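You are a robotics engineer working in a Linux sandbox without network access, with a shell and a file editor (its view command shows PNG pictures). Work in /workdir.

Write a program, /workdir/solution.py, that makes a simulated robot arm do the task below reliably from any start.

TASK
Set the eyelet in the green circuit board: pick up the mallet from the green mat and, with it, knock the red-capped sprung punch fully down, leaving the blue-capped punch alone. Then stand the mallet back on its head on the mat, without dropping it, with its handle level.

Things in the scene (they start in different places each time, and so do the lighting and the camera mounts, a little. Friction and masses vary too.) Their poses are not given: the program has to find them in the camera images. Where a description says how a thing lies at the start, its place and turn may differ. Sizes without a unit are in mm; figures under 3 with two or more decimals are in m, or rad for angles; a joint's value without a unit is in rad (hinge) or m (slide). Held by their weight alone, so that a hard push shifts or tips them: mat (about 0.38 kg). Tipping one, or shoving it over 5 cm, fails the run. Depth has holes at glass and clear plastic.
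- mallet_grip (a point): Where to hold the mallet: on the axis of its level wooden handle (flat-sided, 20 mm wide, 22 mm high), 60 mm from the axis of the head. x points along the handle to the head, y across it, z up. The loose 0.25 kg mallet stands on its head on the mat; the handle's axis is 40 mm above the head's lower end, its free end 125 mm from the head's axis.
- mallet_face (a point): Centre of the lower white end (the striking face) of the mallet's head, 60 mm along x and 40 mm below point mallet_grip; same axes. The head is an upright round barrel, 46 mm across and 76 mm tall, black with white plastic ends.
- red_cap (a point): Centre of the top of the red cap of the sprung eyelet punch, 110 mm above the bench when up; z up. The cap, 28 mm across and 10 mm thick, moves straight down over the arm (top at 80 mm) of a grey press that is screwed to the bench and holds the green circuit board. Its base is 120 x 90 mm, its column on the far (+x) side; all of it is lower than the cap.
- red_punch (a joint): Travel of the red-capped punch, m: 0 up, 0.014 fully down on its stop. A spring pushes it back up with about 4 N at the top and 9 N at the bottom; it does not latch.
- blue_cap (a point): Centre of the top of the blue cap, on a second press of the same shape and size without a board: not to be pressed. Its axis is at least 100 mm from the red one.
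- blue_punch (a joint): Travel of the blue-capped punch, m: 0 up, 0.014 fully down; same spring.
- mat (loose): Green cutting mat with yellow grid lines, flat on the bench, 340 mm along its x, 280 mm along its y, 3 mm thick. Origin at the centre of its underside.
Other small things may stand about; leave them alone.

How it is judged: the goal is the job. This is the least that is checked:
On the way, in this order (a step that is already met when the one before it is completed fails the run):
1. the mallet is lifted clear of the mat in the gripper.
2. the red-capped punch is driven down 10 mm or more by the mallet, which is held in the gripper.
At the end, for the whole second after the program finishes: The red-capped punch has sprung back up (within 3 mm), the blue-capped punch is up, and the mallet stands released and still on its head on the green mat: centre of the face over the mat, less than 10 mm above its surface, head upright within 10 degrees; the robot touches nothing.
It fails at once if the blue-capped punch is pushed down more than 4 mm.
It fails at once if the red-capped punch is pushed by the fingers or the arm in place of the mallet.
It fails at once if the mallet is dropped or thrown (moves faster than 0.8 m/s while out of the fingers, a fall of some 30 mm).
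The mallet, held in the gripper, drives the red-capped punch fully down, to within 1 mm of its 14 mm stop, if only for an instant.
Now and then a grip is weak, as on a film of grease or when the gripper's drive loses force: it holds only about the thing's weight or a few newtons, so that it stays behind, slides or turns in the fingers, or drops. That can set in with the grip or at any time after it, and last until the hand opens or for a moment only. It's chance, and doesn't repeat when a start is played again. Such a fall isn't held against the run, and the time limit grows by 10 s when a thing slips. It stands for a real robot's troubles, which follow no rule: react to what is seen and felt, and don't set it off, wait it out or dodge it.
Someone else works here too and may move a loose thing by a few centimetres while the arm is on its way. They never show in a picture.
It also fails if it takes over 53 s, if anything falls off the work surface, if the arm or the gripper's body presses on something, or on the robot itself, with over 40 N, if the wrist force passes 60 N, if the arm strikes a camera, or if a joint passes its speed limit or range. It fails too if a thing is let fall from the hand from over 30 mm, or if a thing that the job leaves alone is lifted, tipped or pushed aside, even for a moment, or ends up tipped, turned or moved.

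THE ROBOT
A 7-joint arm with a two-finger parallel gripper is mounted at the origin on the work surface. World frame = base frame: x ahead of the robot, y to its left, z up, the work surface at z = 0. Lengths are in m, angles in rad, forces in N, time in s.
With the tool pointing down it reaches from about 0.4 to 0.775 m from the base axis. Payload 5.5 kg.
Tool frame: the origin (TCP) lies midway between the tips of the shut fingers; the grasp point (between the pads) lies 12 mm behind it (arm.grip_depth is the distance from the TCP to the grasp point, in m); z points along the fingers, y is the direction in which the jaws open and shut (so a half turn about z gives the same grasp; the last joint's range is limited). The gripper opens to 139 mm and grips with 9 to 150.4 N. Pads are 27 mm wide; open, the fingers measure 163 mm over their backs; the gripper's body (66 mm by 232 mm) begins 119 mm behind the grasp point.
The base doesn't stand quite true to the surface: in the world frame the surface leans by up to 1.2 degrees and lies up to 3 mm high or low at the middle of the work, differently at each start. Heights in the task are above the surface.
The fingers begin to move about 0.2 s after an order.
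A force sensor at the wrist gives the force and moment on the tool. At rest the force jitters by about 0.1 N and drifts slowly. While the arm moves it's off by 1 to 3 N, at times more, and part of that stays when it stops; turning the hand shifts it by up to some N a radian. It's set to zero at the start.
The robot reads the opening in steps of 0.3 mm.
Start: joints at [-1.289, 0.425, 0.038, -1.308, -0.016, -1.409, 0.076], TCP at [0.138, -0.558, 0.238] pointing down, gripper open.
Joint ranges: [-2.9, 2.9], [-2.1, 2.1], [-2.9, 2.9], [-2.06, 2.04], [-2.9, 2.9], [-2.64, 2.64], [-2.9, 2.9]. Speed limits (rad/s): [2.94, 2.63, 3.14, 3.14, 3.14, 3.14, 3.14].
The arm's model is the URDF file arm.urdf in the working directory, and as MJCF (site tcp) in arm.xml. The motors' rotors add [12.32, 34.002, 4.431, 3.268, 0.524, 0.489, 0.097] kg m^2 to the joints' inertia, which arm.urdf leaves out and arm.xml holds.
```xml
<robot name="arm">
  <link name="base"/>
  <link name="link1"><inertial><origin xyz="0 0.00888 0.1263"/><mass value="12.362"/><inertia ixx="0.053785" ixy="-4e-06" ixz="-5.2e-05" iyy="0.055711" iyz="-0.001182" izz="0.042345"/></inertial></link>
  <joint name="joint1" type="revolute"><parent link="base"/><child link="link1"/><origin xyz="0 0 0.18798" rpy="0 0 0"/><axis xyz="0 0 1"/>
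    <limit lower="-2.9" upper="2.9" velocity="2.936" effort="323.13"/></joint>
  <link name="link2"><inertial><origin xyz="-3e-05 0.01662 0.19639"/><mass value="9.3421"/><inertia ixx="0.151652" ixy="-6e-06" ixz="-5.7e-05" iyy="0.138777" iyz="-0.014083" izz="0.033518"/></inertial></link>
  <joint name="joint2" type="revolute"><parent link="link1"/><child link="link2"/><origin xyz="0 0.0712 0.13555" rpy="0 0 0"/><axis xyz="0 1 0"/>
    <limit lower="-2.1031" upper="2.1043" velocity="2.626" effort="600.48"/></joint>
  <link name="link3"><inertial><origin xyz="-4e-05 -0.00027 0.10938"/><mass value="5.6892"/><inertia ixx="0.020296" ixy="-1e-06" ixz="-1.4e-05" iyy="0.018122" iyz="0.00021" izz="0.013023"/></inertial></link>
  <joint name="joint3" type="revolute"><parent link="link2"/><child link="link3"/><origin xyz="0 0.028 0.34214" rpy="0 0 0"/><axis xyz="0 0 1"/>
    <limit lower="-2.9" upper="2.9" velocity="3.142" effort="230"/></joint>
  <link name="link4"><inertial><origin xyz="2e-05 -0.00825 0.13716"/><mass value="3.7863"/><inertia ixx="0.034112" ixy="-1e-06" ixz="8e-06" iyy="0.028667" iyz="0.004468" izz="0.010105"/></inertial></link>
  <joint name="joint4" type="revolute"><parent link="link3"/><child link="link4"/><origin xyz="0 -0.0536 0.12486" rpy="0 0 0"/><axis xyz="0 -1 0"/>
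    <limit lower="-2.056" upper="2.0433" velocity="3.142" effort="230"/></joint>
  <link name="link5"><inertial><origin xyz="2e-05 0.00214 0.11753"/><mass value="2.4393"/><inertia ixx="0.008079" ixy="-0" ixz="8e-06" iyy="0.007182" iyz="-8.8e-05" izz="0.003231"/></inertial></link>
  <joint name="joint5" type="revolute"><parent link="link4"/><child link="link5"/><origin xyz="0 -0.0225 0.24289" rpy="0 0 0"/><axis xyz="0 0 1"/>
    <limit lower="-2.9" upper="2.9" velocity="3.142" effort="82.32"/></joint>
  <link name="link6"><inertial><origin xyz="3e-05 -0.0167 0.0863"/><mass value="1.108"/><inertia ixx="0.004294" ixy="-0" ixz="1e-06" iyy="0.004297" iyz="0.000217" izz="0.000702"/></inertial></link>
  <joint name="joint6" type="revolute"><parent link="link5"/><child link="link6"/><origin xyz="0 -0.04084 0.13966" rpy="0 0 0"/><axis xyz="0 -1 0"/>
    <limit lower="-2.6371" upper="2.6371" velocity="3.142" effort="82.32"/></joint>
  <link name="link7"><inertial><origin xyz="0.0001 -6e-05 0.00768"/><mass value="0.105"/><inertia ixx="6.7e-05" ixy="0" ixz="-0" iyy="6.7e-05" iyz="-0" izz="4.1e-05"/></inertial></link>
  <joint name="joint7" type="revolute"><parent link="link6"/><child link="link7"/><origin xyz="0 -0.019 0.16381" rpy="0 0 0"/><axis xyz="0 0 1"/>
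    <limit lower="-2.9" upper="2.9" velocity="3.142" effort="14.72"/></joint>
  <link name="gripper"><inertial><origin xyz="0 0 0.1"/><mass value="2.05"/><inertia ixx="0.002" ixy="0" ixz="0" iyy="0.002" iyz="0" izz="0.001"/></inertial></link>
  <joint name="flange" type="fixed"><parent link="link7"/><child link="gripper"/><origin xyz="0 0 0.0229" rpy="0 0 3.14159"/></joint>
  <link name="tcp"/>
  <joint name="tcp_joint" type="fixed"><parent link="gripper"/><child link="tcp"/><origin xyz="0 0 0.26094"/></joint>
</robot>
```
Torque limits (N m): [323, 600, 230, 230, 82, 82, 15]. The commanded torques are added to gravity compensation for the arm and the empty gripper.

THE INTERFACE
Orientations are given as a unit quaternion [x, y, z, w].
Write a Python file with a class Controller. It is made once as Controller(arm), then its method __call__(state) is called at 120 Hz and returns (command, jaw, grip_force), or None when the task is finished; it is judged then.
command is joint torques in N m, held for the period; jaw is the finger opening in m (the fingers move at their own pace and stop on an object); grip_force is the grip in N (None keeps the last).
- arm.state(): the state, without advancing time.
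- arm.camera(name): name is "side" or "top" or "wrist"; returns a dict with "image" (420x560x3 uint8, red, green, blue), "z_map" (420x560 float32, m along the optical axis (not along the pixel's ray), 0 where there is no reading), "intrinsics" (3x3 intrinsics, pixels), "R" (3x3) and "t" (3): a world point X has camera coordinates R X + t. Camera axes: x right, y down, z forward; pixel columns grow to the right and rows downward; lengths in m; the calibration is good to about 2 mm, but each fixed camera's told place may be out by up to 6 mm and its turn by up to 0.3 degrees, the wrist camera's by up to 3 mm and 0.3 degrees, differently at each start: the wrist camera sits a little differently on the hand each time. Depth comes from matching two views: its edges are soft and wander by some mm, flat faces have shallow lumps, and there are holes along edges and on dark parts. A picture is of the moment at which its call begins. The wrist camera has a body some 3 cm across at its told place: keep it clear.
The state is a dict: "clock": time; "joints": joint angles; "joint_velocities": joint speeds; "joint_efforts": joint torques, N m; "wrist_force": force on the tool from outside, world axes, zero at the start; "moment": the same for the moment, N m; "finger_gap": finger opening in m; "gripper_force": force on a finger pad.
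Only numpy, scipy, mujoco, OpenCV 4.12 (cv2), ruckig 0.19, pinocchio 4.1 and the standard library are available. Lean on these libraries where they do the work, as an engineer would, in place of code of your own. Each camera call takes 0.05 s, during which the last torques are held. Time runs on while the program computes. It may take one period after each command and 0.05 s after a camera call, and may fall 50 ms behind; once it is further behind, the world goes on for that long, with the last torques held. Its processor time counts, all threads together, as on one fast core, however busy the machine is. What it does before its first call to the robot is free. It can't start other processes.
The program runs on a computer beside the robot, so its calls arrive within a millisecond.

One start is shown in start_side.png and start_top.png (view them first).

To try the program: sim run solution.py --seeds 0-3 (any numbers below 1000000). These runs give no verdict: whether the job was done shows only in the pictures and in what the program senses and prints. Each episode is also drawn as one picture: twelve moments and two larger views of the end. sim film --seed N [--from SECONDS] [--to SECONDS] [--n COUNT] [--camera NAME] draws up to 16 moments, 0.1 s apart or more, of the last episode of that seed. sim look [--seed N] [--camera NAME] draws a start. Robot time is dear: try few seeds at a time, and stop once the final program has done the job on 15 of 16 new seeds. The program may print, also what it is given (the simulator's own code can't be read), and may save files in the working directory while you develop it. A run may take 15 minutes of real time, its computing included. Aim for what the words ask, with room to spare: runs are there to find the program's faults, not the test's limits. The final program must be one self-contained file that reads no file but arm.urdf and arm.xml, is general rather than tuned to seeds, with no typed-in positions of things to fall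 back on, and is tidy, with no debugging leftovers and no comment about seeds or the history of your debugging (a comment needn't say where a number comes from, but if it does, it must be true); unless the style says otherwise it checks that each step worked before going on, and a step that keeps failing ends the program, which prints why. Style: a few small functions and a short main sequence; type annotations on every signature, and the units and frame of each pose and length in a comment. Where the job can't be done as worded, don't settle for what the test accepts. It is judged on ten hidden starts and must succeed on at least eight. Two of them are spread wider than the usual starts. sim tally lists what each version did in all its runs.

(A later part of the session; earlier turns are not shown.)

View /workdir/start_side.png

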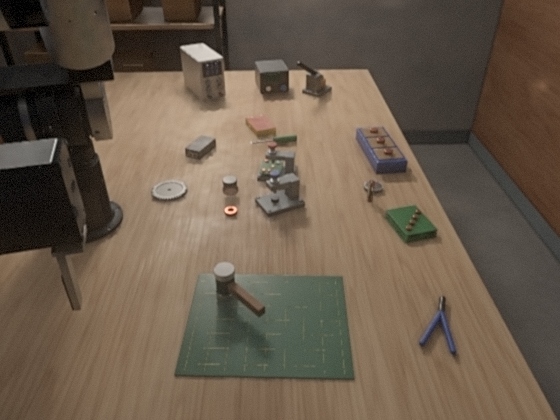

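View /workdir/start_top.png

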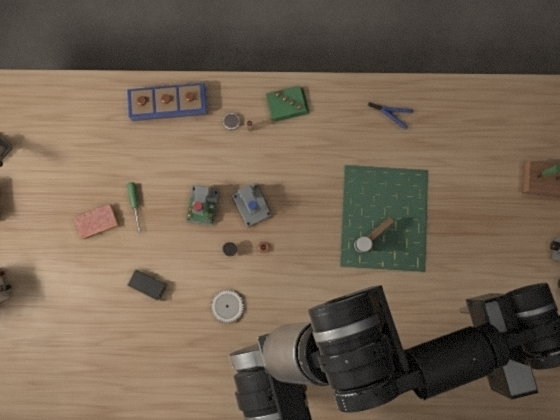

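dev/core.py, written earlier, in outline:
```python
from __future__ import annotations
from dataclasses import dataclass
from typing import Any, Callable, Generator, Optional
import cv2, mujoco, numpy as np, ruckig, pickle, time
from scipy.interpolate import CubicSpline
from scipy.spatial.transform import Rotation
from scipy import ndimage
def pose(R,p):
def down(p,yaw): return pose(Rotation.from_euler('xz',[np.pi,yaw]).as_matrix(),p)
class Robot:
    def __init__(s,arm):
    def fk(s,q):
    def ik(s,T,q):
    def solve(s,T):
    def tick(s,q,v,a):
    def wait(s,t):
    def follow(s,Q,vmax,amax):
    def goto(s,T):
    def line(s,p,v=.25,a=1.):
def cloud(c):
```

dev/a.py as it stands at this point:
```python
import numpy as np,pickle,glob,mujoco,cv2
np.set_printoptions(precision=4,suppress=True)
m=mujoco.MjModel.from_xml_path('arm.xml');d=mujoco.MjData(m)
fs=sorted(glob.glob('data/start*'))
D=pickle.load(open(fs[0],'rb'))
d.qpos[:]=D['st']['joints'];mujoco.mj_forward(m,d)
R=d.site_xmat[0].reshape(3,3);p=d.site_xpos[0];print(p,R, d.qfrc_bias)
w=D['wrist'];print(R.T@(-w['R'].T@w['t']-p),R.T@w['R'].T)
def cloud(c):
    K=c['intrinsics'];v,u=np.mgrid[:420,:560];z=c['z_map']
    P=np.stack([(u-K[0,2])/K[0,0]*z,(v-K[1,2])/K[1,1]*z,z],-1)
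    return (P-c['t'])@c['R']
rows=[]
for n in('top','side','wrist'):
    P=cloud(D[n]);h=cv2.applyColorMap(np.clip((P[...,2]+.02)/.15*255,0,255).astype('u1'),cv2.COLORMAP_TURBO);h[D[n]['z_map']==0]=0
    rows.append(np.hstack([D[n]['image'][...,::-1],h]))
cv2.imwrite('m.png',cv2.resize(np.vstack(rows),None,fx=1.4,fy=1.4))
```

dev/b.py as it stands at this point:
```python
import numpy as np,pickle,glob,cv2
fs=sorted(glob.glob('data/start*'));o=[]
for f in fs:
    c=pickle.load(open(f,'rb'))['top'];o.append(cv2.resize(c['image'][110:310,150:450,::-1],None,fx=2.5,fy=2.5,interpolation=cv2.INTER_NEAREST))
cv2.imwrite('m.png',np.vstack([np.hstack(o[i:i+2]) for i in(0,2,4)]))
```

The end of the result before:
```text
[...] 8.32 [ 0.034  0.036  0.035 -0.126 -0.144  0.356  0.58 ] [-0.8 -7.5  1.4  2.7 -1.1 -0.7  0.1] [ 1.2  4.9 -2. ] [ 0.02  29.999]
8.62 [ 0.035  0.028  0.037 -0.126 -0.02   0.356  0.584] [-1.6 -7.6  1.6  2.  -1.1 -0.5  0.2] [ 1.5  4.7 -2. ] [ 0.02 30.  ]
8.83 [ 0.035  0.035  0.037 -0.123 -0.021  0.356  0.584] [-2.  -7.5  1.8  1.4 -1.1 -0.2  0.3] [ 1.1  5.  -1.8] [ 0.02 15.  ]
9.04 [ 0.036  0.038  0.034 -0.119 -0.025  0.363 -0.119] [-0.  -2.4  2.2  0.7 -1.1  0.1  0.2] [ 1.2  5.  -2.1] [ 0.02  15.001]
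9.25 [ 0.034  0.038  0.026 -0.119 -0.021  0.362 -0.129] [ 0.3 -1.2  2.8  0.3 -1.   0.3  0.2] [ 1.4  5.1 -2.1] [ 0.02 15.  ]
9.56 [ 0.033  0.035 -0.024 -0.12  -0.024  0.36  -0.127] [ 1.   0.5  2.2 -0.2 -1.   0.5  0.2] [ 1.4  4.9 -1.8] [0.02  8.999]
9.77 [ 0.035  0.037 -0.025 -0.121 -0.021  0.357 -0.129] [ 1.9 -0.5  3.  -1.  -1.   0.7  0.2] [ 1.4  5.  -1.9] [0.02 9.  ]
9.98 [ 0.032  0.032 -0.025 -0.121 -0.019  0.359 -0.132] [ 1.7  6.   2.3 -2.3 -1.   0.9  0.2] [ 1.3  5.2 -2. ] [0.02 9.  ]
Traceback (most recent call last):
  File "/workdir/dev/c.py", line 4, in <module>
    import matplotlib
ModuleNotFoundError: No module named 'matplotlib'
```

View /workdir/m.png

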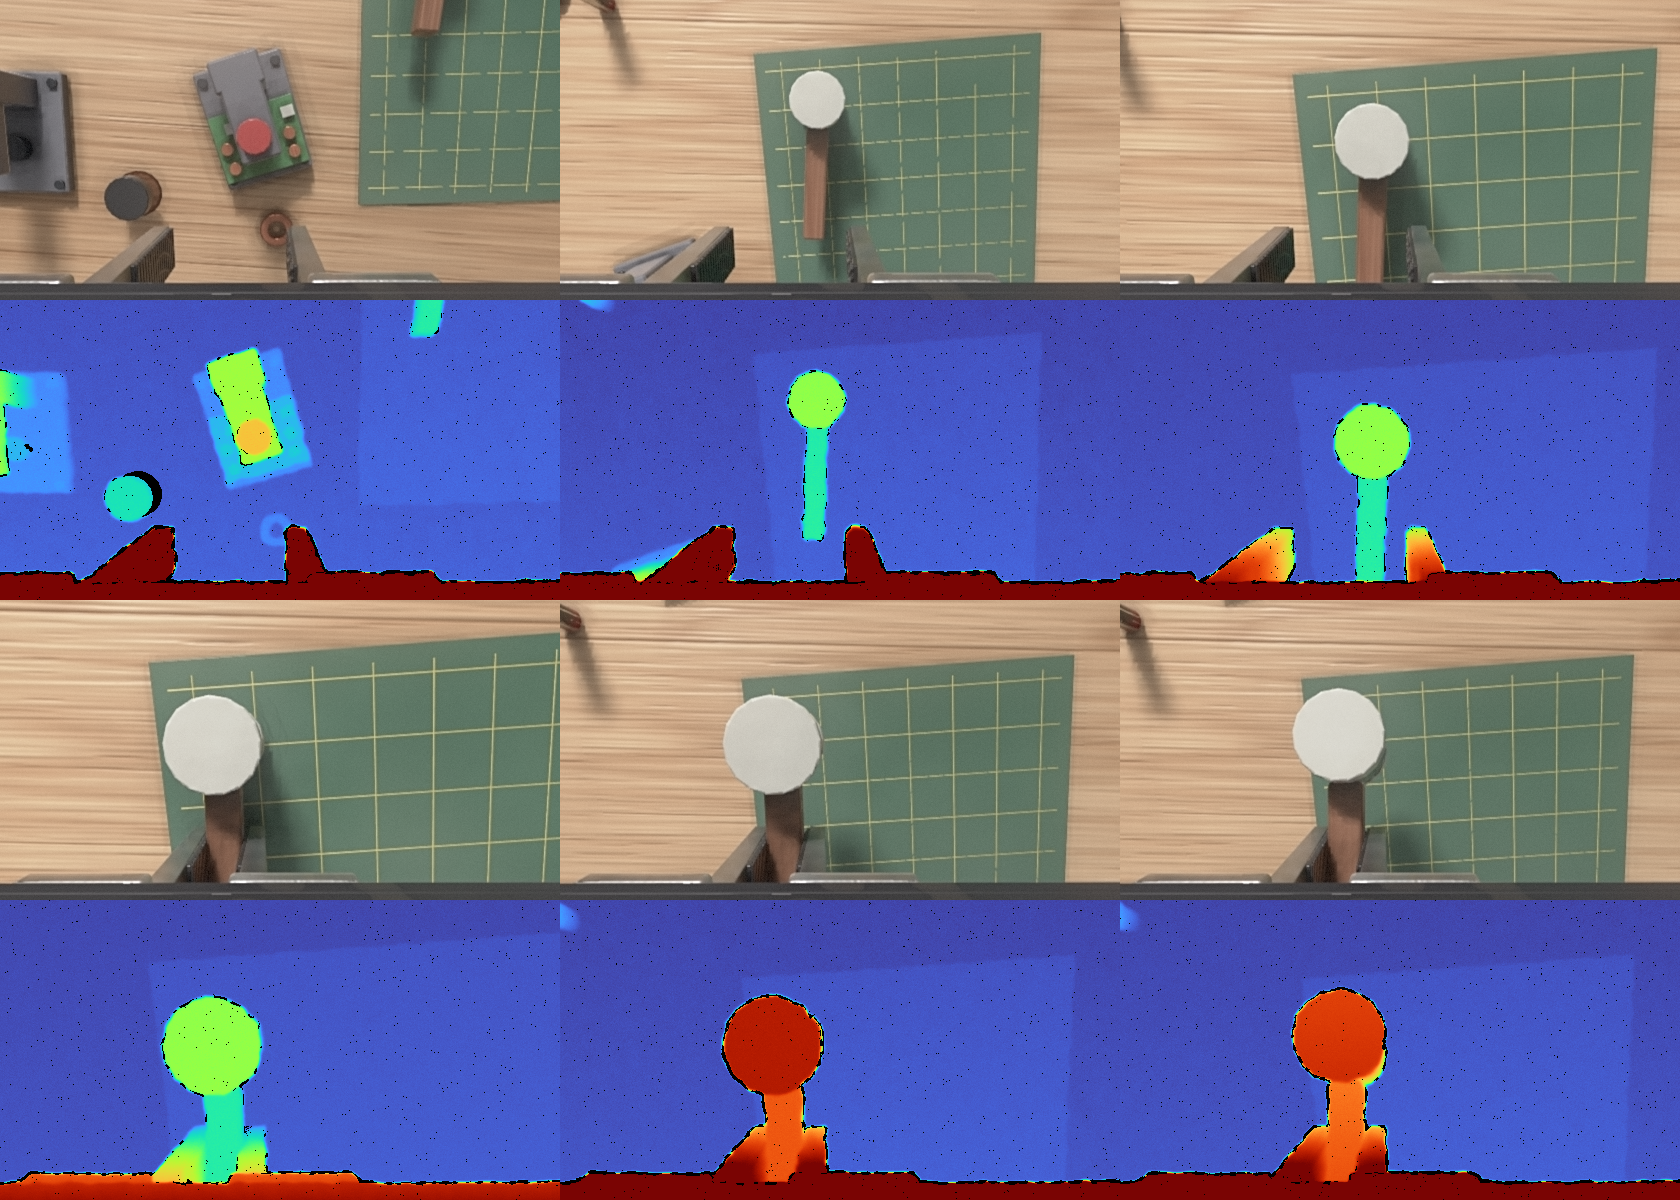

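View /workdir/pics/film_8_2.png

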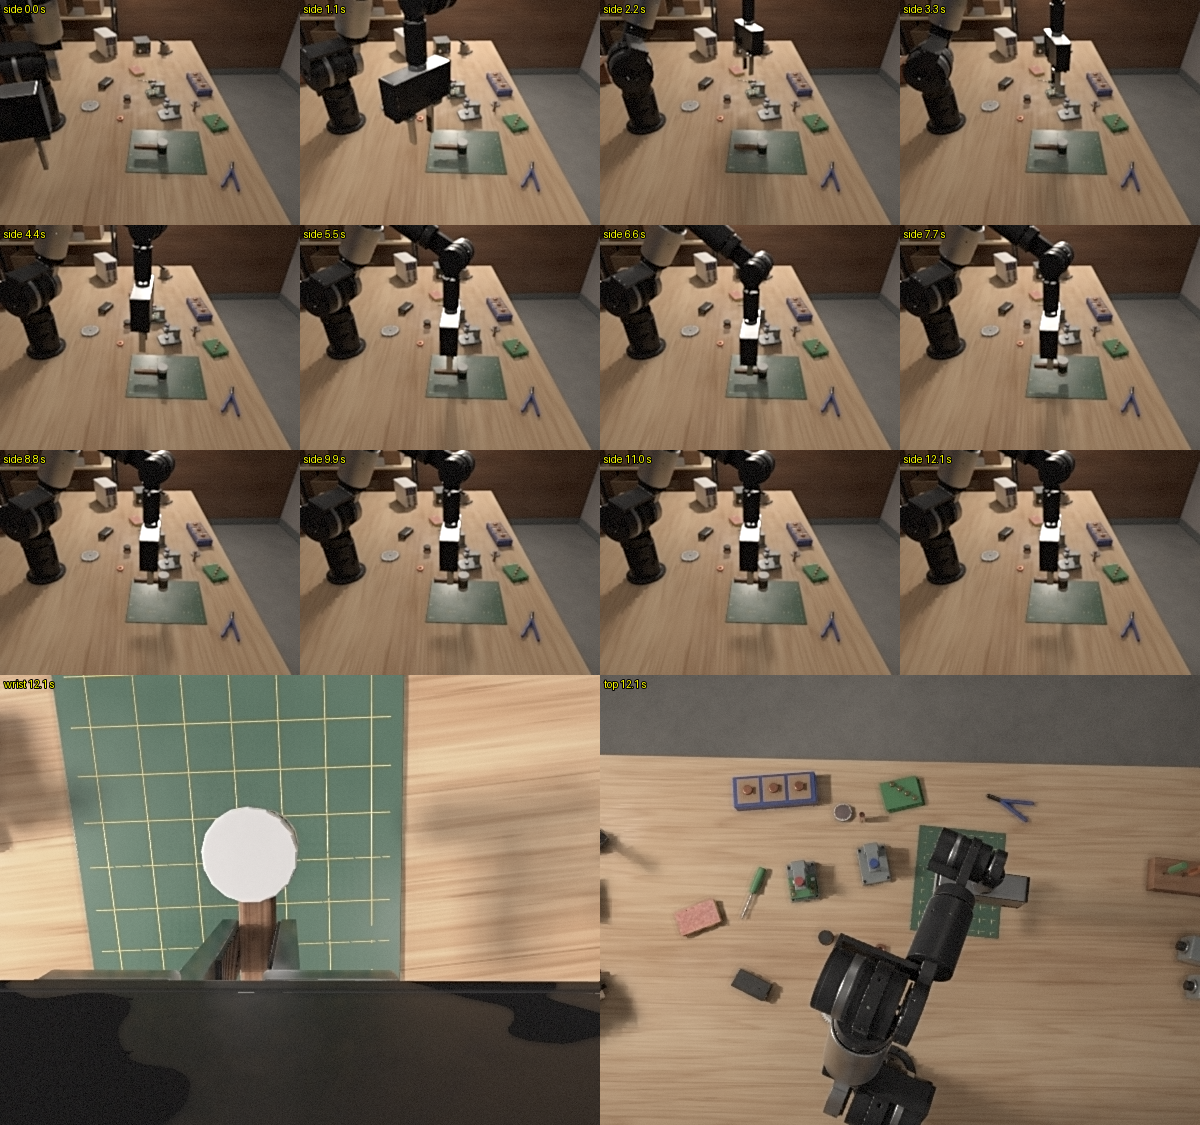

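```bash
cd /workdir; cat > dev/d.py <<'E'
import sys;sys.path.insert(0,'dev')
from core import *
import glob
np.set_printoptions(precision=3,suppress=True,linewidth=200)
D=pickle.load(open('data/t1_32.pkl','rb'));L=D['log']
for l in L[(L[:,0]>7.75)&(L[:,0]<8.3)]:print(round(l[0],3),l[36:39].round(1),l[39:42],l[42:44])
for f in glob.glob('data/t1*'):
  D=pickle.load(open(f,'rb'))
  for n in('hover','low','at','held','lift','f30','f15','f9'):
    c=D[n]['wrist'];P=cloud(c);T=D[n]['T'];Q=(P-T[:3,3])@T[:3,:3];im=c['image'].astype(float)
    m=(im[...,2]>.85*im[...,0])&(im[...,0]>150)&(im[...,0]>.93*im[...,1])&(Q[...,0]>.03)&(Q[...,2]>-.08)
    m=ndimage.binary_erosion(m,iterations=4)&np.isfinite(Q[...,0]);X=Q[m];u,s,v=np.linalg.svd(X-X.mean(0),full_matrices=False)
    print(n,X.mean(0)*1e3,v[2],P[m].mean(0)*1e3,s[2]/len(X)**.5*1e3,im[m].mean(0))
  # friction
  L=D['log'];m=mujoco.MjModel.from_xml_path('arm.xml');d=mujoco.MjData(m);m.opt.gravity[:]=0;R=[]
  for l in L:
    d.qpos[:]=l[1:8];d.qvel[:]=l[15:22];d.qacc[:]=l[44:51];mujoco.mj_inverse(m,d);R.append(l[29:36]-d.qfrc_inverse)
  R=np.array(R)
  for j in range(7):
    k=np.abs(L[:,15+j])>.03
    if k.sum()>20:print(j,np.linalg.lstsq(np.c_[np.sign(L[k,15+j]),L[k,15+j],np.ones(k.sum()),L[k,44+j]],R[k,j],rcond=None)[0])
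E
python dev/d.py
```

```text
7.758 [ 1.2  4.8 -2.3] [0.031 0.123 0.084] [ 0.019 98.668]
7.767 [ 1.1  5.1 -2.1] [0.028 0.125 0.08 ] [ 0.019 98.667]
7.825 [ 1.3  5.2 -2. ] [0.025 0.126 0.083] [ 0.019 98.669]
7.833 [ 2.   6.3 -1.5] [0.601 0.075 0.352] [ 0.02  29.648]
7.842 [ 1.1  4.8 -2.8] [-0.286  0.244 -0.037] [ 0.02  29.964]
7.85 [-0.3  4.3 -2.3] [-0.203  0.358  0.013] [ 0.02 29.88]
7.858 [ 1.2  4.2 -2.4] [-0.039  0.129  0.093] [ 0.02  29.969]
7.867 [ 1.3  3.7 -1.9] [-0.144  0.109  0.07 ] [ 0.02  29.984]
7.875 [ 1.2  4.5 -2. ] [-0.037  0.132  0.078] [ 0.02  29.986]
7.883 [ 1.1  5.5 -1.9] [0.104 0.131 0.094] [ 0.02  29.984]
7.892 [ 1.5  5.6 -2.2] [0.128 0.086 0.088] [ 0.02  29.985]
7.9 [ 1.5  5.5 -2.3] [0.11  0.084 0.097] [ 0.02  29.987]
7.908 [ 1.3  5.  -2.3] [0.037 0.142 0.089] [ 0.02  29.983]
7.917 [ 0.7  4.4 -2.1] [-0.038  0.162  0.081] [ 0.02  29.984]
7.925 [ 0.9  4.3 -2.1] [-0.05   0.14   0.072] [ 0.02  29.986]
7.933 [ 1.4  4.7 -1.8] [-0.011  0.1    0.083] [ 0.02  29.988]
7.942 [ 1.4  5.1 -1.9] [0.054 0.103 0.092] [ 0.02  29.986]
7.95 [ 1.3  5.4 -2.2] [0.092 0.121 0.094] [ 0.02  29.985]
7.958 [ 1.2  5.2 -2.5] [0.077 0.115 0.089] [ 0.02  29.984]
7.967 [ 1.4  4.9 -2.2] [0.036 0.117 0.082] [ 0.02  29.986]
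7.975 [ 1.3  4.6 -2.2] [-0.012  0.135  0.08 ] [ 0.02  29.986]
7.983 [ 1.1  4.4 -2. ] [-0.021  0.13   0.073] [ 0.02  29.986]
7.992 [ 1.4  4.8 -1.8] [0.006 0.116 0.082] [ 0.02  29.985]
8.0 [ 1.3  5.2 -1.9] [0.039 0.111 0.088] [ 0.02  29.987]
8.008 [ 1.2  5.3 -2.1] [0.064 0.117 0.084] [ 0.02  29.986]
8.017 [ 1.2  5.1 -2. ] [0.061 0.11  0.089] [ 0.02  29.985]
8.025 [ 1.   5.1 -2.2] [0.036 0.128 0.084] [ 0.02  29.986]
8.033 [ 1.2  4.6 -2.1] [0.006 0.129 0.074] [ 0.02  29.988]
8.042 [ 1.1  4.6 -2. ] [0.024 0.123 0.085] [ 0.02  29.986]
8.05 [ 1.2  5.1 -2.1] [0.02  0.123 0.086] [ 0.02  29.984]
8.058 [ 0.7  5.3 -0.8] [0.074 0.061 0.067] [ 0.02  30.037]
8.067 [ 1.6  5.  -0.8] [ 0.001 -0.035  0.07 ] [ 0.02  26.164]
8.075 [ 1.5  5.  -0.4] [ 0.042 -0.032  0.089] [ 0.02  23.803]
8.083 [ 1.4  4.8 -0.3] [ 0.036 -0.015  0.088] [ 0.02  22.279]
8.092 [ 1.3  4.7 -0.4] [ 0.002 -0.014  0.084] [ 0.02  21.265]
8.1 [ 1.4  4.8 -0.6] [ 0.021 -0.038  0.082] [ 0.02  20.582]
8.108 [ 3.6  4.5 -6.8] [-0.026  0.203  0.085] [ 0.02 30.01]
8.117 [-0.9  5.1 -6. ] [0.039 0.788 0.086] [ 0.02  30.001]
8.125 [-1.   5.5 -3.4] [0.117 0.362 0.087] [ 0.02  30.001]
8.133 [ 1.5  5.2 -2.4] [0.057 0.056 0.09 ] [ 0.02  29.997]
8.142 [ 2.6  4.8 -1.2] [-0.001 -0.029  0.078] [ 0.02  29.999]
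8.15 [ 1.3  5.  -0.3] [0.034 0.099 0.08 ] [ 0.02 30.  ]
8.158 [ 1.5  5.  -1.4] [0.011 0.093 0.086] [ 0.02 30.  ]
8.167 [ 1.6  4.8 -2.4] [0.008 0.081 0.092] [ 0.02  30.001]
8.175 [ 0.9  5.1 -2.8] [0.033 0.168 0.085] [ 0.02  29.999]
8.183 [ 0.7  5.1 -2.9] [0.046 0.231 0.087] [ 0.02 30.  ]
8.192 [ 0.9  5.3 -2.2] [0.036 0.156 0.087] [ 0.02 30.  ]
8.2 [ 2.   5.2 -1.7] [0.022 0.031 0.09 ] [ 0.02 30.  ]
8.208 [ 1.6  5.  -1.5] [0.011 0.043 0.09 ] [ 0.02  29.999]
8.217 [ 1.2  5.1 -2. ] [0.027 0.123 0.086] [ 0.02 30.  ]
8.225 [ 0.7  4.8 -2.1] [0.033 0.165 0.086] [ 0.02 30.  ]
8.233 [ 1.2  5.1 -2.7] [0.024 0.156 0.089] [ 0.02 30.  ]
8.242 [ 1.1  4.9 -2.3] [0.027 0.129 0.088] [ 0.02  29.999]
8.25 [ 1.2  4.9 -2.1] [0.034 0.115 0.087] [ 0.02 30.  ]
8.258 [ 1.3  4.9 -1.8] [0.026 0.097 0.084] [ 0.02  29.999]
8.267 [ 1.4  4.9 -2. ] [0.019 0.096 0.086] [ 0.02 30.  ]
8.275 [ 1.1  5.  -2.1] [0.025 0.113 0.084] [ 0.02  30.001]
8.283 [ 1.1  5.1 -2.3] [0.029 0.142 0.087] [ 0.02 30.  ]
8.292 [ 1.   5.1 -2.2] [0.034 0.142 0.086] [ 0.02 30.  ]
hover [ 79.956   3.891 110.346] [ 0.007  0.015 -1.   ] [ 580.479 -257.068   73.822] 0.7689847633113862 [230.672 226.544 224.029]
low [51.73   2.73  20.055] [ 0.004 -0.012  1.   ] [ 582.444 -256.057   74.058] 0.6948649847194367 [232.195 228.244 225.822]
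at [ 51.644   3.007 -40.118] [ 0.     0.011 -1.   ] [ 582.307 -256.389   74.241] 0.6631481420351003 [238.03  234.853 232.781]
held [ 52.233  -0.429 -40.326] [ 0.004 -0.009  1.   ] [ 583.217 -253.126   74.422] 0.6564520243272159 [237.365 234.065 231.967]
lift [ 52.261  -0.344 -40.322] [-0.001  0.008 -1.   ] [ 583.195 -253.2    164.535] 0.6426912714108907 [223.512 219.054 216.352]
f30 [ 52.405  -0.619 -40.133] [-0.003  0.004  1.   ] [ 583.372 -252.937  164.343] 0.6502793596262137 [224.532 220.095 217.387]
f15 [ 51.649  -0.142 -40.077] [ 0.006 -0.005 -1.   ] [ 582.648 -253.175  164.271] 0.6552001050101787 [224.533 220.091 217.395]
f9 [ 51.708   0.091 -39.908] [-0.009  0.003  1.   ] [ 582.603 -253.503  164.086] 0.6447967373083937 [224.508 220.068 217.37 ]
0 [ 5.502  3.072  0.03  -0.03 ]
1 [12.589  0.576  0.085 -0.031]
3 [ 3.729 -0.234  0.556  0.017]
5 [1.467 0.454 0.018 0.008]
6 [ 0.252  0.143  0.007 -0.004]
hover [92.945  9.513 96.073] [-0.028 -0.006  1.   ] [ 704.854 -121.228   75.642] 0.7497654680256957 [210.31  207.652 197.088]
low [62.499 11.158  5.767] [ 0.018 -0.005 -1.   ] [ 704.48  -122.818   75.858] 0.6885551626243607 [207.89  205.411 195.08 ]
at [ 63.157  11.56  -54.305] [ 0.018 -0.    -1.   ] [ 705.111 -123.219   75.951] 0.6476561894580111 [212.93  210.818 200.543]
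held [ 62.596  -4.678 -54.278] [ 0.021 -0.002 -1.   ] [ 704.271 -107.157   75.97 ] 0.6464033920807879 [211.77  209.417 199.171]
lift [ 62.683  -4.489 -53.861] [ 0.025  0.    -1.   ] [ 704.221 -107.05   165.583] 0.6469624840140025 [202.504 199.667 189.726]
f30 [ 67.735  -3.07  -41.192] [-0.198  0.     0.98 ] [ 709.255 -108.544  152.952] 0.650484934845672 [216.124 214.038 204.484]
f15 [ 67.247  -2.537 -41.298] [-0.196  0.001  0.981] [ 708.786 -109.133  153.06 ] 0.6575985233879821 [215.961 213.869 204.283]
f9 [ 67.127  -2.406 -41.323] [-0.196 -0.002  0.981] [ 708.679 -109.226  153.08 ] 0.6370257346139482 [215.966 213.889 204.3  ]
0 [ 5.443  2.788  0.363 -0.036]
1 [12.472  4.655  0.143 -0.13 ]
3 [3.626 1.178 0.305 0.017]
5 [1.527 0.26  0.019 0.022]
6 [ 0.127  0.115 -0.127  0.003]
```

```bash
cd /workdir; cat > solution.py <<'E'
"""Knock the red punch down with the mallet, then stand the mallet back on the mat.

Units: m, rad, s, N. Poses are 4x4 matrices. Frames:
  bench   the world frame, levelled so that the measured work surface is z = 0 (the default);
  tool    origin at the TCP, z along the fingers, y across the jaws, wrist camera on the +x side;
  mallet  origin where the axes of head and handle cross, x from handle to head, z away from the face.
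"""
from __future__ import annotations

from dataclasses import dataclass
from typing import Any, Generator, Iterable, Optional

import cv2
import mujoco
import numpy as np
import ruckig
from scipy import ndimage
from scipy.interpolate import CubicSpline
from scipy.optimize import least_squares
from scipy.spatial import cKDTree
from scipy.spatial.transform import Rotation

Array = np.ndarray
Command = tuple[Array, float, float]  # joint torques (N m), jaw opening (m), grip (N)
Steps = Generator[Command, dict, Any]  # yields one command a period and is sent the next state

# Sizes of the things, m; the mallet's are in the mallet frame.
HEAD_RADIUS, FACE_Z, CROWN_Z = 0.023, -0.040, 0.036
HANDLE_LENGTH, HANDLE_HALF_Y, HANDLE_HALF_Z, GRIP_X = 0.125, 0.010, 0.011, -0.060
CAP_HEIGHT, PUNCH_TRAVEL = 0.110, 0.014

DT = 1 / 120  # control period, s
BANDWIDTH = 30.0  # of the joint servo, rad/s
JOINT_FRICTION = np.array([4.5, 10.0, 2.5, 3.0, 0.8, 1.2, 0.15])  # fed forward, N m
HAND_MASS = 2.2  # kg beyond the force sensor
PAD_DEPTH = 0.015  # m from the TCP back to the axis of the held handle
JAW_OPEN = 0.070  # m
GRIP = 120.0  # N
BUMP = 22.0  # N of unexpected contact at which a move stops
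CARRY_HEIGHT = 0.210  # m of the TCP above the bench: even a dangling mallet clears the caps
ATTEMPTS = 4


class Setback(Exception):
    """A step did not work; the message says why."""


# ---------------------------------------------------------------- poses

def shift(x: float = 0.0, y: float = 0.0, z: float = 0.0) -> Array:
    """A translation, m."""
    pose = np.eye(4)
    pose[:3, 3] = x, y, z
    return pose


def turn(x: float = 0.0, y: float = 0.0, z: float = 0.0) -> Array:
    """A rotation, given as a rotation vector in rad."""
    pose = np.eye(4)
    pose[:3, :3] = Rotation.from_rotvec([x, y, z]).as_matrix()
    return pose


def apply(pose: Array, points: Array) -> Array:
    """Points (m) given in the frame `pose`, expressed in that frame's parent."""
    return points @ pose[:3, :3].T + pose[:3, 3]


def wrap(angle: float) -> float:
    """The same angle within +-pi rad."""
    return (angle + np.pi) % (2 * np.pi) - np.pi


def bearing(vector: Array) -> float:
    """Direction of a vector seen from above, rad from +x."""
    return float(np.arctan2(vector[1], vector[0]))


def lean(pose: Array) -> float:
    """Angle of a pose's z axis from the vertical, rad."""
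    return float(np.arccos(np.clip(pose[2, 2], -1, 1)))


def twist(start: Array, goal: Array) -> Array:
    """Translation (m) and rotation vector (rad) from one pose to another, in their parent's axes."""
    rotation = Rotation.from_matrix(goal[:3, :3] @ start[:3, :3].T)
    return np.r_[goal[:3, 3] - start[:3, 3], rotation.as_rotvec()]


def overhead(point: Array, heading: float, height: float) -> Array:
    """A downward tool pose `height` m up, near `point` (m) and `heading` (rad) but well within reach."""
    azimuth = bearing(point)
    radius = np.clip(np.hypot(*point[:2]), 0.40, 0.75)
    swing = np.clip(wrap(heading - azimuth), -2.6, 2.6)
    return turn(z=azimuth) @ shift(radius, 0, height) @ turn(z=swing) @ turn(x=np.pi)


HANDLE_GRASP = shift(GRIP_X, 0, -PAD_DEPTH) @ turn(x=np.pi)  # tool pose in the mallet frame


# ---------------------------------------------------------------- the arm

class Robot:
    """Kinematics in the bench frame, the joint servo and elementary moves."""

    def __init__(self, arm: Any) -> None:
        self.model = mujoco.MjModel.from_xml_path("arm.xml")
        self.model.opt.gravity[:] = 0  # the arm compensates gravity itself
        self.data = mujoco.MjData(self.model)
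        self.arm = arm
        self.base = np.eye(4)  # world frame in the bench frame
        self.state = arm.state()
        self.target = self.state["joints"].copy()  # rad
        self.integral = np.zeros(7)  # rad s
        self.jaw, self.grip = JAW_OPEN, GRIP

    def tool(self, joints: Optional[Array] = None) -> Array:
        """Tool pose at the given joint angles (rad), by default the measured ones."""
        self.data.qpos[:] = self.state["joints"] if joints is None else joints
        mujoco.mj_kinematics(self.model, self.data)
        pose = shift(*self.data.site_xpos[0])
        pose[:3, :3] = self.data.site_xmat[0].reshape(3, 3)
        return self.base @ pose

    def converge(self, goal: Array, guess: Array) -> Optional[Array]:
        """Joint angles (rad) near `guess` for a tool pose, joint 3 kept; None if there are none in range."""
        joints, jacobian, free = guess.copy(), np.zeros((6, 7)), [0, 1, 3, 4, 5, 6]
        for _ in range(20):
            error = twist(self.tool(joints), goal)
            if np.abs(error).max() < 5e-5:
                return joints if (np.abs(joints) < self.model.jnt_range[:, 1] - 0.04).all() else None
            mujoco.mj_comPos(self.model, self.data)
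            mujoco.mj_jacSite(self.model, self.data, jacobian[:3], jacobian[3:], 0)
            step = np.linalg.solve(jacobian[:, free], error)
            joints[free] += step / max(1.0, np.abs(step).max() / 0.5)
        return None

    def solve(self, goal: Array) -> Optional[Array]:
        """Joint angles (rad) for a tool pose with the least swivel of the elbow; None if out of reach."""
        azimuth = bearing(goal[:3, 3])
        spin = wrap(azimuth - bearing(goal[:3, 1]) - np.pi / 2)
        for swivel in (0.0, -0.3, 0.3, -0.6, 0.6, -0.9, 0.9, -1.2):
            joints = self.converge(goal, np.array([azimuth - swivel / 2, 0.6, swivel, -1.4, 0, -1.1, spin]))
            if joints is not None:
                return joints
        return None

    def servo(self, joints: Array, speed: Array, accel: Array) -> Steps:
        """One period of computed-torque tracking (rad, rad/s, rad/s^2)."""
        model, data = self.model, self.data
        self.target = joints
        error = joints - self.state["joints"]
        self.integral = np.clip(self.integral + error * DT, -0.002, 0.002)
        data.qpos[:], data.qvel[:] = self.state["joints"], speed
        data.qacc[:] = (accel + BANDWIDTH ** 2 * (error + 6 * self.integral)
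                        + 1.6 * BANDWIDTH * (speed - self.state["joint_velocities"]))
        mujoco.mj_inverse(model, data)
        torque = data.qfrc_inverse + data.qfrc_constraint + JOINT_FRICTION * np.tanh(speed / 0.01)
        self.state = yield torque, self.jaw, self.grip

    def wait(self, seconds: float) -> Steps:
        """Hold still; returns the mean wrist force (N) of the last few periods."""
        forces = []
        for _ in range(round(seconds / DT)):
            yield from self.servo(self.target, np.zeros(7), np.zeros(7))
            forces.append(self.state["wrist_force"])
        return np.mean(forces[-6:], axis=0)

    def follow(self, path: list[Array], length: float, speed: float, accel: float,
               creep: float = 0.0, limit: float = BUMP) -> Steps:
        """Run through evenly spaced joint angles; returns True if contact stopped the move.

        `length`, `speed` and `accel` measure the path (m, m/s, m/s^2). Its last `creep` m are
        taken slowly and there the move stops at `limit` N, elsewhere at BUMP.
        """
        rest = yield from self.wait(0.05)
        spline = CubicSpline(np.linspace(0, length, len(path)), path)
        planner, plan, out = ruckig.Ruckig(1, DT), ruckig.InputParameter(1), ruckig.OutputParameter(1)
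        plan.current_position, plan.max_acceleration, plan.max_jerk = [0.0], [accel], [14 * accel]
        legs = [(length - creep, 0.025, speed, BUMP), (length, 0.0, 0.025, limit)] if creep else [(length, 0.0, speed, limit)]
        blocked = False
        for end, end_speed, top_speed, threshold in legs:
            plan.target_position, plan.target_velocity, plan.max_velocity = [end], [end_speed], [top_speed]
            result = ruckig.Result.Working
            while result == ruckig.Result.Working:
                result = planner.update(plan, out)
                out.pass_to_input(plan)
                (s,), (v,), (a,) = out.new_position, out.new_velocity, out.new_acceleration
                joint_accel = spline(s, 2) * v * v + spline(s, 1) * a
                yield from self.servo(spline(s), spline(s, 1) * v, joint_accel)
                if not blocked and np.linalg.norm(self.contact(rest, joint_accel)) > threshold:
                    blocked = True
                    plan.control_interface = ruckig.ControlInterface.Velocity
                    plan.target_velocity, plan.max_acceleration, plan.max_jerk = [0.0], [3.0], [200.0]
            if blocked:
                break
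        return blocked

    def contact(self, rest: Array, joint_accel: Array) -> Array:
        """Force on the hand (N, world axes) beyond the reading `rest` and its own inertia."""
        jacobian = np.zeros((3, 7))
        mujoco.mj_jacBodyCom(self.model, self.data, jacobian, None, self.model.nbody - 1)
        return self.state["wrist_force"] - rest + HAND_MASS * jacobian @ joint_accel

    def swing_to(self, joints: Optional[Array]) -> Steps:
        """A free move in joint space to the given angles (rad)."""
        if joints is None:
            raise Setback("a pose is out of reach")
        length = 0.6 * np.abs((joints - self.target) / [1, 1, 1, 1, 1.5, 1.5, 1.8]).max()
        if (yield from self.follow([self.target, joints], length + 1e-4, 0.65, 1.4)):
            raise Setback("the hand bumped into something")

    def slide_to(self, goal: Array, speed: float = 0.3, accel: float = 1.2,
                 creep: float = 0.0, limit: float = BUMP) -> Steps:
        """A straight move to a tool pose; arguments and result as for `follow`."""
        last = self.converge(goal, self.target)
        last = self.solve(goal) if last is None else last
        if last is None:
            raise Setback("a pose is out of reach")
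        start = self.tool(self.target)
        step = twist(start, goal)
        path = [self.target]
        for share in np.linspace(0, 1, 6)[1:]:
            pose = turn(*share * step[3:]) @ start
            pose[:3, 3] = start[:3, 3] + share * step[:3]
            path.append(self.converge(pose, self.target + share * (last - self.target)))
        if any(joints is None for joints in path) or np.abs(np.diff(path, axis=0)).max() > 0.6:
            raise Setback("a straight move would leave the joints' range")
        length = max(np.linalg.norm(step[:3]), 0.2 * np.abs(last - self.target).max(), creep + 0.002)
        return (yield from self.follow(path, length, speed, accel, creep, limit))

    def set_jaw(self, opening: float) -> Steps:
        """Move the fingers until they are `opening` m apart or squeeze something; returns their gap, m."""
        self.jaw = opening
        for _ in range(30):
            yield from self.wait(0.05)
            squeezing = opening == 0 and self.state["gripper_force"] > 0.8 * self.grip
            if squeezing or abs(self.state["finger_gap"] - opening) < 0.002:
                break
        yield from self.wait(0.1)
        return self.state["finger_gap"]

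    def look(self, camera: str) -> Steps:
        """Settle, then return a View from the named camera."""
        yield from self.wait(0.12)
        shot = self.arm.camera(camera)
        self.state = self.arm.state()
        return View.of(shot, self.base)


# ---------------------------------------------------------------- perception

@dataclass
class View:
    """A picture: per pixel, its colour and its point (m, bench frame; NaN without depth)."""
    colour: Array
    points: Array
    smooth: Array  # True away from steps in depth

    @staticmethod
    def of(shot: dict, base: Array) -> View:
        """Unproject a camera reading; `base` is the world frame in the bench frame."""
        depth = np.where(shot["z_map"] > 0, shot["z_map"], np.nan)
        rows, cols = np.indices(depth.shape, dtype=np.float32)
        extrinsics = shift(*shot["t"])
        extrinsics[:3, :3] = shot["R"]
        pixels = base @ np.linalg.inv(extrinsics)
        pixels[:3, :3] = pixels[:3, :3] @ np.linalg.inv(shot["intrinsics"])
        points = cv2.transform(np.dstack([cols * depth, rows * depth, depth]), pixels[:3])
        steps = cv2.morphologyEx(shot["z_map"], cv2.MORPH_GRADIENT, np.ones((3, 3), np.uint8))
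        return View(cv2.blur(shot["image"], (3, 3)).astype(np.float32), points, steps < 0.008)

    def green(self) -> Array:
        """Pixels of the mat's colour."""
        red, green, blue = cv2.split(self.colour)
        return (green > 1.1 * red) & (green > blue) & (np.abs(self.points[..., 2]) < 0.02)

    def floor(self) -> float:
        """Height (m) at which this view sees the surface that fills most of it."""
        heights = self.points[::4, ::4, 2]
        return float(np.median(heights[np.abs(heights) < 0.02]))


@dataclass
class Scene:
    """What stays put, in m in the bench frame."""
    home: Array  # joint angles (rad) at which the arm is out of the top camera's way
    mat: Array  # centre of the mat
    cap: Array  # centre of the red cap's top
    relief: Array  # height per pixel of the top camera, without the mallet
    obstacles: cKDTree  # points on everything but the mallet that stands on the bench


def largest_blob(mask: Array, what: str) -> Array:
    """The largest connected part of a pixel mask."""
    count, labels, stats, _ = cv2.connectedComponentsWithStats(mask.astype(np.uint8))
    if count < 2 or stats[1:, cv2.CC_STAT_AREA].max() < 15:
        raise Setback(f"{what} is not in sight")
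    return labels == 1 + stats[1:, cv2.CC_STAT_AREA].argmax()


def level_bench(view: View) -> Array:
    """The world frame in the bench frame, from a top view given in the world frame."""
    points = view.points[::5, ::5].reshape(-1, 3)
    points = points[(np.abs(points[:, 2]) < 0.04) & (np.hypot(*points[:, :2].T) < 0.95)]
    design = np.c_[points[:, :2], np.ones(len(points))]
    slope_x, slope_y, height = least_squares(lambda plane: design @ plane - points[:, 2], np.zeros(3),
                                             lambda _: design.copy(), loss="cauchy", f_scale=0.004).x
    return turn(-slope_y, slope_x) @ shift(z=-height)


def relief_of(view: View) -> Array:
    """Denoised height per pixel, m."""
    return cv2.medianBlur(np.nan_to_num(view.points[..., 2]), 5)


def find_red_cap(view: View) -> Array:
    """Centre of the red cap's top, m."""
    red, green, blue = cv2.split(view.colour)
    at_height = np.abs(view.points[..., 2] - CAP_HEIGHT) < 0.025
    cap = view.points[largest_blob((red > 1.6 * green) & (red > 1.6 * blue) & at_height, "the red cap")]
    return np.r_[cap[:, :2].mean(axis=0), np.median(cap[:, 2])]


def read_scene(view: View, home: Array) -> Scene:
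    """Find the mat, the red cap and the obstacles in the first top view."""
    mat = largest_blob(cv2.morphologyEx(view.green().astype(np.uint8), cv2.MORPH_CLOSE, np.ones((3, 3))), "the mat")
    centre, _, _ = cv2.minAreaRect(view.points[mat & view.green(), :2])
    outline = cv2.fillConvexPoly(np.zeros(mat.shape, np.uint8), cv2.convexHull(cv2.findNonZero(mat.astype(np.uint8))), 1)
    relief = relief_of(view)
    head = largest_blob((outline > 0) & (relief > 0.05) & (relief < 0.1), "the mallet")
    blobs, _ = ndimage.label(relief > 0.02)
    near = np.linalg.norm((view.points - np.nanmedian(view.points[head], axis=0))[..., :2], axis=-1) < 0.14
    relief[ndimage.binary_dilation((blobs == blobs[head][0]) & near, iterations=4)] = 0
    obstacles = view.points[(relief > 0.012) & (relief < 0.16) & (view.points[..., 2] > 0.008)]
    return Scene(home, np.r_[centre, 0.003], find_red_cap(view), relief, cKDTree(obstacles))


def mallet_distance(points: Array) -> Array:
    """Signed distance (m) from points in the mallet frame to the mallet's surface."""
    x, y, z = points.T
    head = np.array([np.hypot(x, y) - HEAD_RADIUS, np.maximum(z - CROWN_Z, FACE_Z - z)])
    handle = np.array([np.maximum(x, -HANDLE_LENGTH - x), np.abs(y) - HANDLE_HALF_Y, np.abs(z) - HANDLE_HALF_Z])
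    return np.minimum(*(np.linalg.norm(part.clip(0), axis=0) + part.max(axis=0).clip(None, 0)
                        for part in (head, handle)))


def fit_mallet(points: Array, guesses: Iterable[Array]) -> tuple[Array, float]:
    """The mallet pose that best explains the points (m), and the share of them that lie on it."""
    points = points[::1 + len(points) // 500]
    fits = []
    for guess in guesses:
        local = apply(np.linalg.inv(guess), points)
        fit = least_squares(lambda d: mallet_distance((local - d[:3]) @ cv2.Rodrigues(d[3:])[0]), np.zeros(6),
                            loss="cauchy", f_scale=0.002, x_scale=[1, 1, 1, 20, 20, 20], ftol=1e-3, max_nfev=25)
        fits.append((fit.cost, guess @ shift(*fit.x[:3]) @ turn(*fit.x[3:]), np.mean(np.abs(fit.fun) < 0.003)))
    return min(fits, key=lambda fit: fit[0])[1:]


def resting_guesses(points: Array) -> list[Array]:
    """Rough mallet poses, on either end and on either side, for points (m) seen from above."""
    centre = points.mean(axis=0)
    axis = np.linalg.svd(points[:, :2] - centre[:2], full_matrices=False)[2][0]
    along = (points - centre)[:, :2] @ axis
    if np.mean(along ** 3) > 0:  # the thin handle is the long tail
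        axis, along = -axis, -along
    head = points[along > np.percentile(along, 98) - 2 * HEAD_RADIUS].mean(axis=0)
    upright = shift(*head) @ shift(z=-0.025) @ turn(z=bearing(axis))
    return [upright @ turn(x=quarter * np.pi / 2) for quarter in range(4)]


def loose_points(robot: Robot, scene: Scene, view: View, around: Array) -> Array:
    """Points (m) of a wrist view near `around` that are neither bench, hand nor obstacle."""
    points = view.points[::2, ::2][view.smooth[::2, ::2]]
    points = points[(points[:, 2] > view.floor() + 0.008) & (np.linalg.norm(points - around, axis=1) < 0.15)]
    x, y, z = apply(np.linalg.inv(robot.tool()), points).T
    fingers = (np.abs(x) < 0.021) & (z < 0.007) & (np.abs(y) > robot.state["finger_gap"] / 2 - 0.006)
    points = points[~fingers & (z > -0.085)]
    return points[scene.obstacles.query(points, distance_upper_bound=0.018)[0] > 0.018]


def see_resting(robot: Robot, scene: Scene, expected: Array) -> Steps:
    """Pose of the mallet, resting near the pose `expected`, by the wrist camera."""
    view = yield from robot.look("wrist")
    points = loose_points(robot, scene, view, apply(expected, np.array([-0.03, 0, 0])))
    if len(points) > 100:
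        mallet, share = fit_mallet(points, resting_guesses(points))
        if share > 0.75:
            return mallet
    raise Setback("the wrist camera does not see the mallet")


def see_held(robot: Robot, scene: Scene, expected: Array) -> Steps:
    """Pose of the held mallet in the tool frame; `expected` is the last one known."""
    view = yield from robot.look("wrist")
    tool = robot.tool()
    points = loose_points(robot, scene, view, tool[:3, 3])
    if len(points) > 100 and robot.state["finger_gap"] > 0.01:
        for swings in ([0.0], [0.4, 0.9, 1.4, 1.9]):  # rad about the pads
            guesses = [tool @ shift(z=-PAD_DEPTH) @ turn(y=-swing) @ shift(z=PAD_DEPTH) @ expected for swing in swings]
            mallet, share = fit_mallet(points, guesses)
            if share > 0.85:
                return np.linalg.inv(tool) @ mallet
    raise Setback("the mallet is not in the hand")


# ---------------------------------------------------------------- the job

def survey(robot: Robot) -> Steps:
    """Level the bench frame and read the scene from above; returns it and a rough mallet pose."""
    robot.base = level_bench((yield from robot.look("top")))
    view = yield from robot.look("top")
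    scene = read_scene(view, robot.target.copy())
    return scene, spot_mallet(scene, view)


def spot_mallet(scene: Scene, view: View) -> Array:
    """Rough pose of the mallet: it is what a top view shows beyond the scene's relief."""
    relief = relief_of(view)
    new = (relief - ndimage.maximum_filter(scene.relief, 3) > 0.012) & (relief < 0.16)
    points = view.points[largest_blob(new, "the mallet")]
    return resting_guesses(points[np.isfinite(points[:, 2])])[0]


def inspect_cap(robot: Robot, scene: Scene) -> Steps:
    """Measure the red cap with the wrist camera, held as it will be for the blow."""
    heading = bearing(scene.cap)
    above = apply(shift(*scene.cap) @ turn(z=heading), np.array([GRIP_X, 0, 0]))
    yield from robot.swing_to(robot.solve(overhead(above, heading, 0.17)))
    scene.cap = find_red_cap((yield from robot.look("wrist")))


def inspect_mallet(robot: Robot, scene: Scene, rough: Array) -> Steps:
    """Go over the mallet and return its measured pose."""
    above = apply(rough, np.array([-0.09, 0, 0]))
    yield from robot.swing_to(robot.solve(overhead(above, bearing(rough[:3, 0]), 0.18)))
    return (yield from see_resting(robot, scene, rough))


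def rise(robot: Robot, height: float = CARRY_HEIGHT) -> Steps:
    """Take the TCP up to `height` m, pointing down."""
    tool = robot.tool()
    if (yield from robot.slide_to(overhead(tool[:3, 3], bearing(tool[:3, 1]) + np.pi / 2, height))):
        raise Setback("the hand caught on something on its way up")


def pick_up(robot: Robot, scene: Scene, mallet: Array) -> Steps:
    """Grip the standing mallet by its handle and lift it; returns its pose in the tool frame."""
    for _ in range(ATTEMPTS):
        yield from robot.slide_to(shift(z=0.06) @ mallet @ HANDLE_GRASP)
        planned, mallet = mallet, (yield from see_resting(robot, scene, mallet))
        if np.linalg.norm(twist(planned, mallet)[:3]) > 0.008:
            continue
        blocked = yield from robot.slide_to(mallet @ HANDLE_GRASP, speed=0.15, limit=10.0)
        planned, mallet = mallet, (yield from see_resting(robot, scene, mallet))
        if not blocked and np.linalg.norm(twist(planned, mallet)[:3]) < 0.008:
            break
        yield from robot.slide_to(shift(z=0.07) @ robot.tool())
    else:
        raise Setback("the fingers did not get round the handle")
    if abs((yield from robot.set_jaw(0.0)) - 2 * HANDLE_HALF_Y) > 0.004:
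        raise Setback("the fingers missed the handle")
    yield from rise(robot)
    return (yield from see_held(robot, scene, np.linalg.inv(HANDLE_GRASP)))


def knock(robot: Robot, scene: Scene, held: Array) -> Steps:
    """Strike the red cap; `held` is the mallet's pose in the tool frame, and its new value is returned."""
    on_cap = shift(*scene.cap) @ turn(z=bearing(scene.cap)) @ shift(z=-FACE_Z)  # mallet pose, face on the cap
    yield from robot.swing_to(robot.solve(shift(z=0.075) @ on_cap @ np.linalg.inv(held)))
    held = yield from see_held(robot, scene, held)
    raised, touching = robot.tool(), on_cap @ np.linalg.inv(held)
    stopped = yield from robot.slide_to(shift(z=-PUNCH_TRAVEL - 0.004) @ touching, 0.3, 3.0, creep=0.006, limit=16.0)
    depth = touching[2, 3] - robot.tool()[2, 3]
    yield from robot.slide_to(raised, 0.3, 3.0)
    after = yield from see_held(robot, scene, held)
    print('knock', stopped, depth, twist(held, after))
    return after


def put_down(robot: Robot, scene: Scene, held: Array) -> Steps:
    """Stand the held mallet on the middle of the mat and let go."""
    standing = shift(*scene.mat) @ turn(z=bearing(scene.mat)) @ shift(z=-FACE_Z)
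    yield from robot.swing_to(robot.solve(shift(z=0.18) @ standing @ np.linalg.inv(held)))
    held = yield from see_held(robot, scene, held)
    touched = yield from robot.slide_to(shift(z=-0.008) @ standing @ np.linalg.inv(held), creep=0.018, limit=4.5)
    print('touched', touched, twist(standing, robot.tool() @ held))
    held = yield from see_held(robot, scene, held)
    yield from robot.set_jaw(JAW_OPEN)
    yield from rise(robot, 0.13)
    mallet = yield from see_resting(robot, scene, standing)
    print('end', twist(standing, mallet))


def job(robot: Robot) -> Steps:
    """The whole task."""
    scene, mallet = yield from survey(robot)
    yield from inspect_cap(robot, scene)
    mallet = yield from inspect_mallet(robot, scene, mallet)
    held = yield from pick_up(robot, scene, mallet)
    held = yield from knock(robot, scene, held)
    yield from put_down(robot, scene, held)


class Controller:
    """Runs the job one control period at a time."""

    def __init__(self, arm: Any) -> None:
        self.steps = job(Robot(arm))
        self.started = False

    def __call__(self, state: dict) -> Optional[Command]:
        """The command for this period, or None when the job is done or given up."""
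        try:
            command = self.steps.send(state if self.started else None)
        except StopIteration:
            return None
        except Setback as reason:
            print(f"Giving up: {reason}.")
            return None
        self.started = True
        return command
E
cat > dev/hooks.py <<'E'

# ---- dev hooks
import pickle, time, traceback
np.set_printoptions(precision=3,suppress=True,linewidth=200)
_L=[];_S=[];_R=[]
_servo=Robot.servo
def servo(s,j,v,a):
    if not _R:_R.append(s)
    st=s.state;_L.append(np.r_[st['clock'],j,st['joints'],v,st['wrist_force'],st['moment'],st['finger_gap'],st['gripper_force'],a])
    return (yield from _servo(s,j,v,a))
Robot.servo=servo
_of=View.of
def of(shot,base):
    _S.append((shot,dict(_R[0].state),base));return _of(shot,base)
View.of=staticmethod(of)
_fit=fit_mallet
def fit_mallet(p,g):
    t=time.process_time();m,sh=_fit(p,g);h=np.linalg.inv(_R[0].tool())@m
    print(f"{_R[0].state['clock']:.2f} #{len(_S)-1} fit n={len(p)} share={sh:.2f} {1e3*(time.process_time()-t):.0f}ms at {m[:3,3]*1e3} hd={np.degrees(bearing(m[:3,0])):.0f} lean={np.degrees(lean(m)):.1f} | tool {(h[:3,3]*1e3).round(1)} pitch={np.degrees(np.arctan2(h[2,0],h[0,0])):.1f} gap={_R[0].state['finger_gap']*1e3:.1f}")
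    return m,sh
_call=Controller.__call__
def call(s,st):
    try:r=_call(s,st)
    except Exception: print(traceback.format_exc());r=None
    if r is None:
        n=f'/workdir/data/run_{time.time_ns()%10**9}.pkl';print(n);pickle.dump((np.array(_L),_S),open(n,'wb'))
    return r
Controller.__call__=call
E
cat > dev/run.sh <<'E'
cd /workdir; cat solution.py dev/hooks.py $2 > dev/dbg.py; sim run dev/dbg.py --seeds $1
E
cat > dev/off.py <<'E'
import sys;sys.path.insert(0,'.')
from solution import *
import pickle,glob,time
np.set_printoptions(precision=3,suppress=True,linewidth=200)
for f in sorted(glob.glob('data/start*')):
    s=pickle.load(open(f,'rb'))['top'];t=time.process_time();B=level_bench(View.of(s,np.eye(4)));v=View.of(s,B);t1=time.process_time();sc=read_scene(v,None);m=spot_mallet(sc,v)
    print(twist(np.eye(4),B),v.floor(),sc.mat,sc.cap,m[:3,3],bearing(m[:3,0]),sc.obstacles.n,t1-t,time.process_time()-t1)
E
python dev/off.py && sh dev/run.sh 0-1
```

```text
[ 0.     0.     0.011 -0.003  0.019  0.   ] -6.0187339840922505e-05 [ 0.444 -0.239  0.003] [0.654 0.266 0.099] [ 0.428 -0.232  0.03 ] 1.8883482217788696 9084 0.06410439300000004 0.11721986799999984
[ 0.    -0.    -0.006 -0.005 -0.017  0.   ] -0.000203032570425421 [ 0.593 -0.203  0.003] [0.475 0.033 0.108] [ 0.711 -0.105  0.026] 0.046534810215234756 9414 0.04047541499999996 0.11158442800000001
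[-0.    -0.    -0.004 -0.014  0.008  0.   ] -8.034299389692023e-05 [ 0.612 -0.225  0.003] [0.586 0.26  0.102] [ 0.594 -0.258  0.027] -0.1595015823841095 10167 0.025031713999999816 0.09635226600000024
[ 0.    -0.    -0.007 -0.013 -0.     0.   ] -1.9850767785101198e-05 [ 0.593 -0.254  0.003] [0.619 0.28  0.1  ] [ 0.632 -0.314  0.031] -0.24218402802944183 9582 0.021865588999999908 0.10025998400000002
[-0.    -0.    -0.003 -0.017  0.     0.   ] -0.0002983201702591032 [ 0.541 -0.261  0.003] [0.488 0.312 0.103] [ 0.54  -0.267  0.029] 0.8714991807937622 9892 0.018940474999999957 0.09828331100000032
[ 0.     0.    -0.009  0.004 -0.013  0.   ] -7.033044676063582e-05 [ 0.561 -0.311  0.003] [0.545 0.074 0.106] [ 0.512 -0.212  0.027] -0.17207980155944824 9571 0.018209174000000328 0.09709084899999976
seed 0: ran (7.07 s, 0.05 s of it while the program computed)
  peaks (forces smoothed over 0.04 s; joint_speed as a share of its limit): {'wrist_N': 3.38, 'joint_speed': 0.59}
  printed:
    4.32 #3 fit n=838 share=0.84 124ms at [ 614.614 -327.898   55.829] hd=-23 lean=89.5 | tool [ 68.5  13.5 124.1] pitch=3.8 gap=69.9
    5.72 #4 fit n=2487 share=1.00 163ms at [ 619.044 -316.869   39.886] hd=-14 lean=178.0 | tool [64.8 75.9 -2.5] pitch=9.5 gap=69.9
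    Giving up: a pose is out of reach.
    /workdir/data/run_36203332.pkl
seed 1: ran (15.07 s)
  peaks (forces smoothed over 0.04 s; joint_speed as a share of its limit): {'wrist_N': 16.78, 'joint_speed': 0.37}
  printed:
    3.77 #3 fit n=892 share=1.00 76ms at [ 701.521 -125.11    46.771] hd=-5 lean=0.3 | tool [ 83.6  20.  133.3] pitch=-0.1 gap=69.9
    4.62 #4 fit n=1475 share=1.00 123ms at [ 703.889 -120.253   47.032] hd=1 lean=0.1 | tool [61.7 -5.1 44.9] pitch=0.0 gap=69.9
    5.44 #5 fit n=2139 share=1.00 112ms at [ 700.937 -124.104   47.073] hd=-1 lean=0.5 | tool [ 56.9   3.7 -14.9] pitch=0.0 gap=69.9
    7.12 #6 fit n=1879 share=1.00 15ms at [ 703.522 -119.473  225.256] hd=3 lean=0.4 | tool [ 59.7  -0.5 -15.3] pitch=-0.4 gap=19.4
    8.56 #7 fit n=1887 share=1.00 16ms at [478.514  24.621 227.714] hd=3 lean=0.4 | tool [ 60.3  -0.9 -15.4] pitch=-0.2 gap=19.4
    9.86 #8 fit n=1901 share=1.00 12ms at [478.631  24.376 227.6  ] hd=-3 lean=0.4 | tool [ 60.5  -0.8 -15.4] pitch=-0.2 gap=19.4
    knock True 0.014286617404550284 [ 0.     0.    -0.    -0.001  0.     0.114]
    10.98 #9 fit n=1891 share=1.00 16ms at [ 592.37  -202.699  222.989] hd=-21 lean=0.3 | tool [ 59.5  -0.3 -15.3] pitch=-0.1 gap=19.4
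    touched True [-0.    -0.     0.004  0.     0.    -0.003]
    12.31 #10 fit n=1909 share=1.00 23ms at [ 596.056 -201.553   47.632] hd=-15 lean=0.8 | tool [ 62.   -2.2 -15.7] pitch=-0.6 gap=19.4
    13.78 #11 fit n=1186 share=1.00 135ms at [ 593.329 -198.25    47.255] hd=-12 lean=0.6 | tool [58.8 -5.1 82.7] pitch=-0.0 gap=69.9
    end [ 0.     0.005  0.004 -0.011  0.003  0.126]
    /workdir/data/run_594716842.pkl
seed 0 drawn, picture: /workdir/pics/film_10_0.png
seed 1 drawn, picture: /workdir/pics/film_10_1.png
2 run
```

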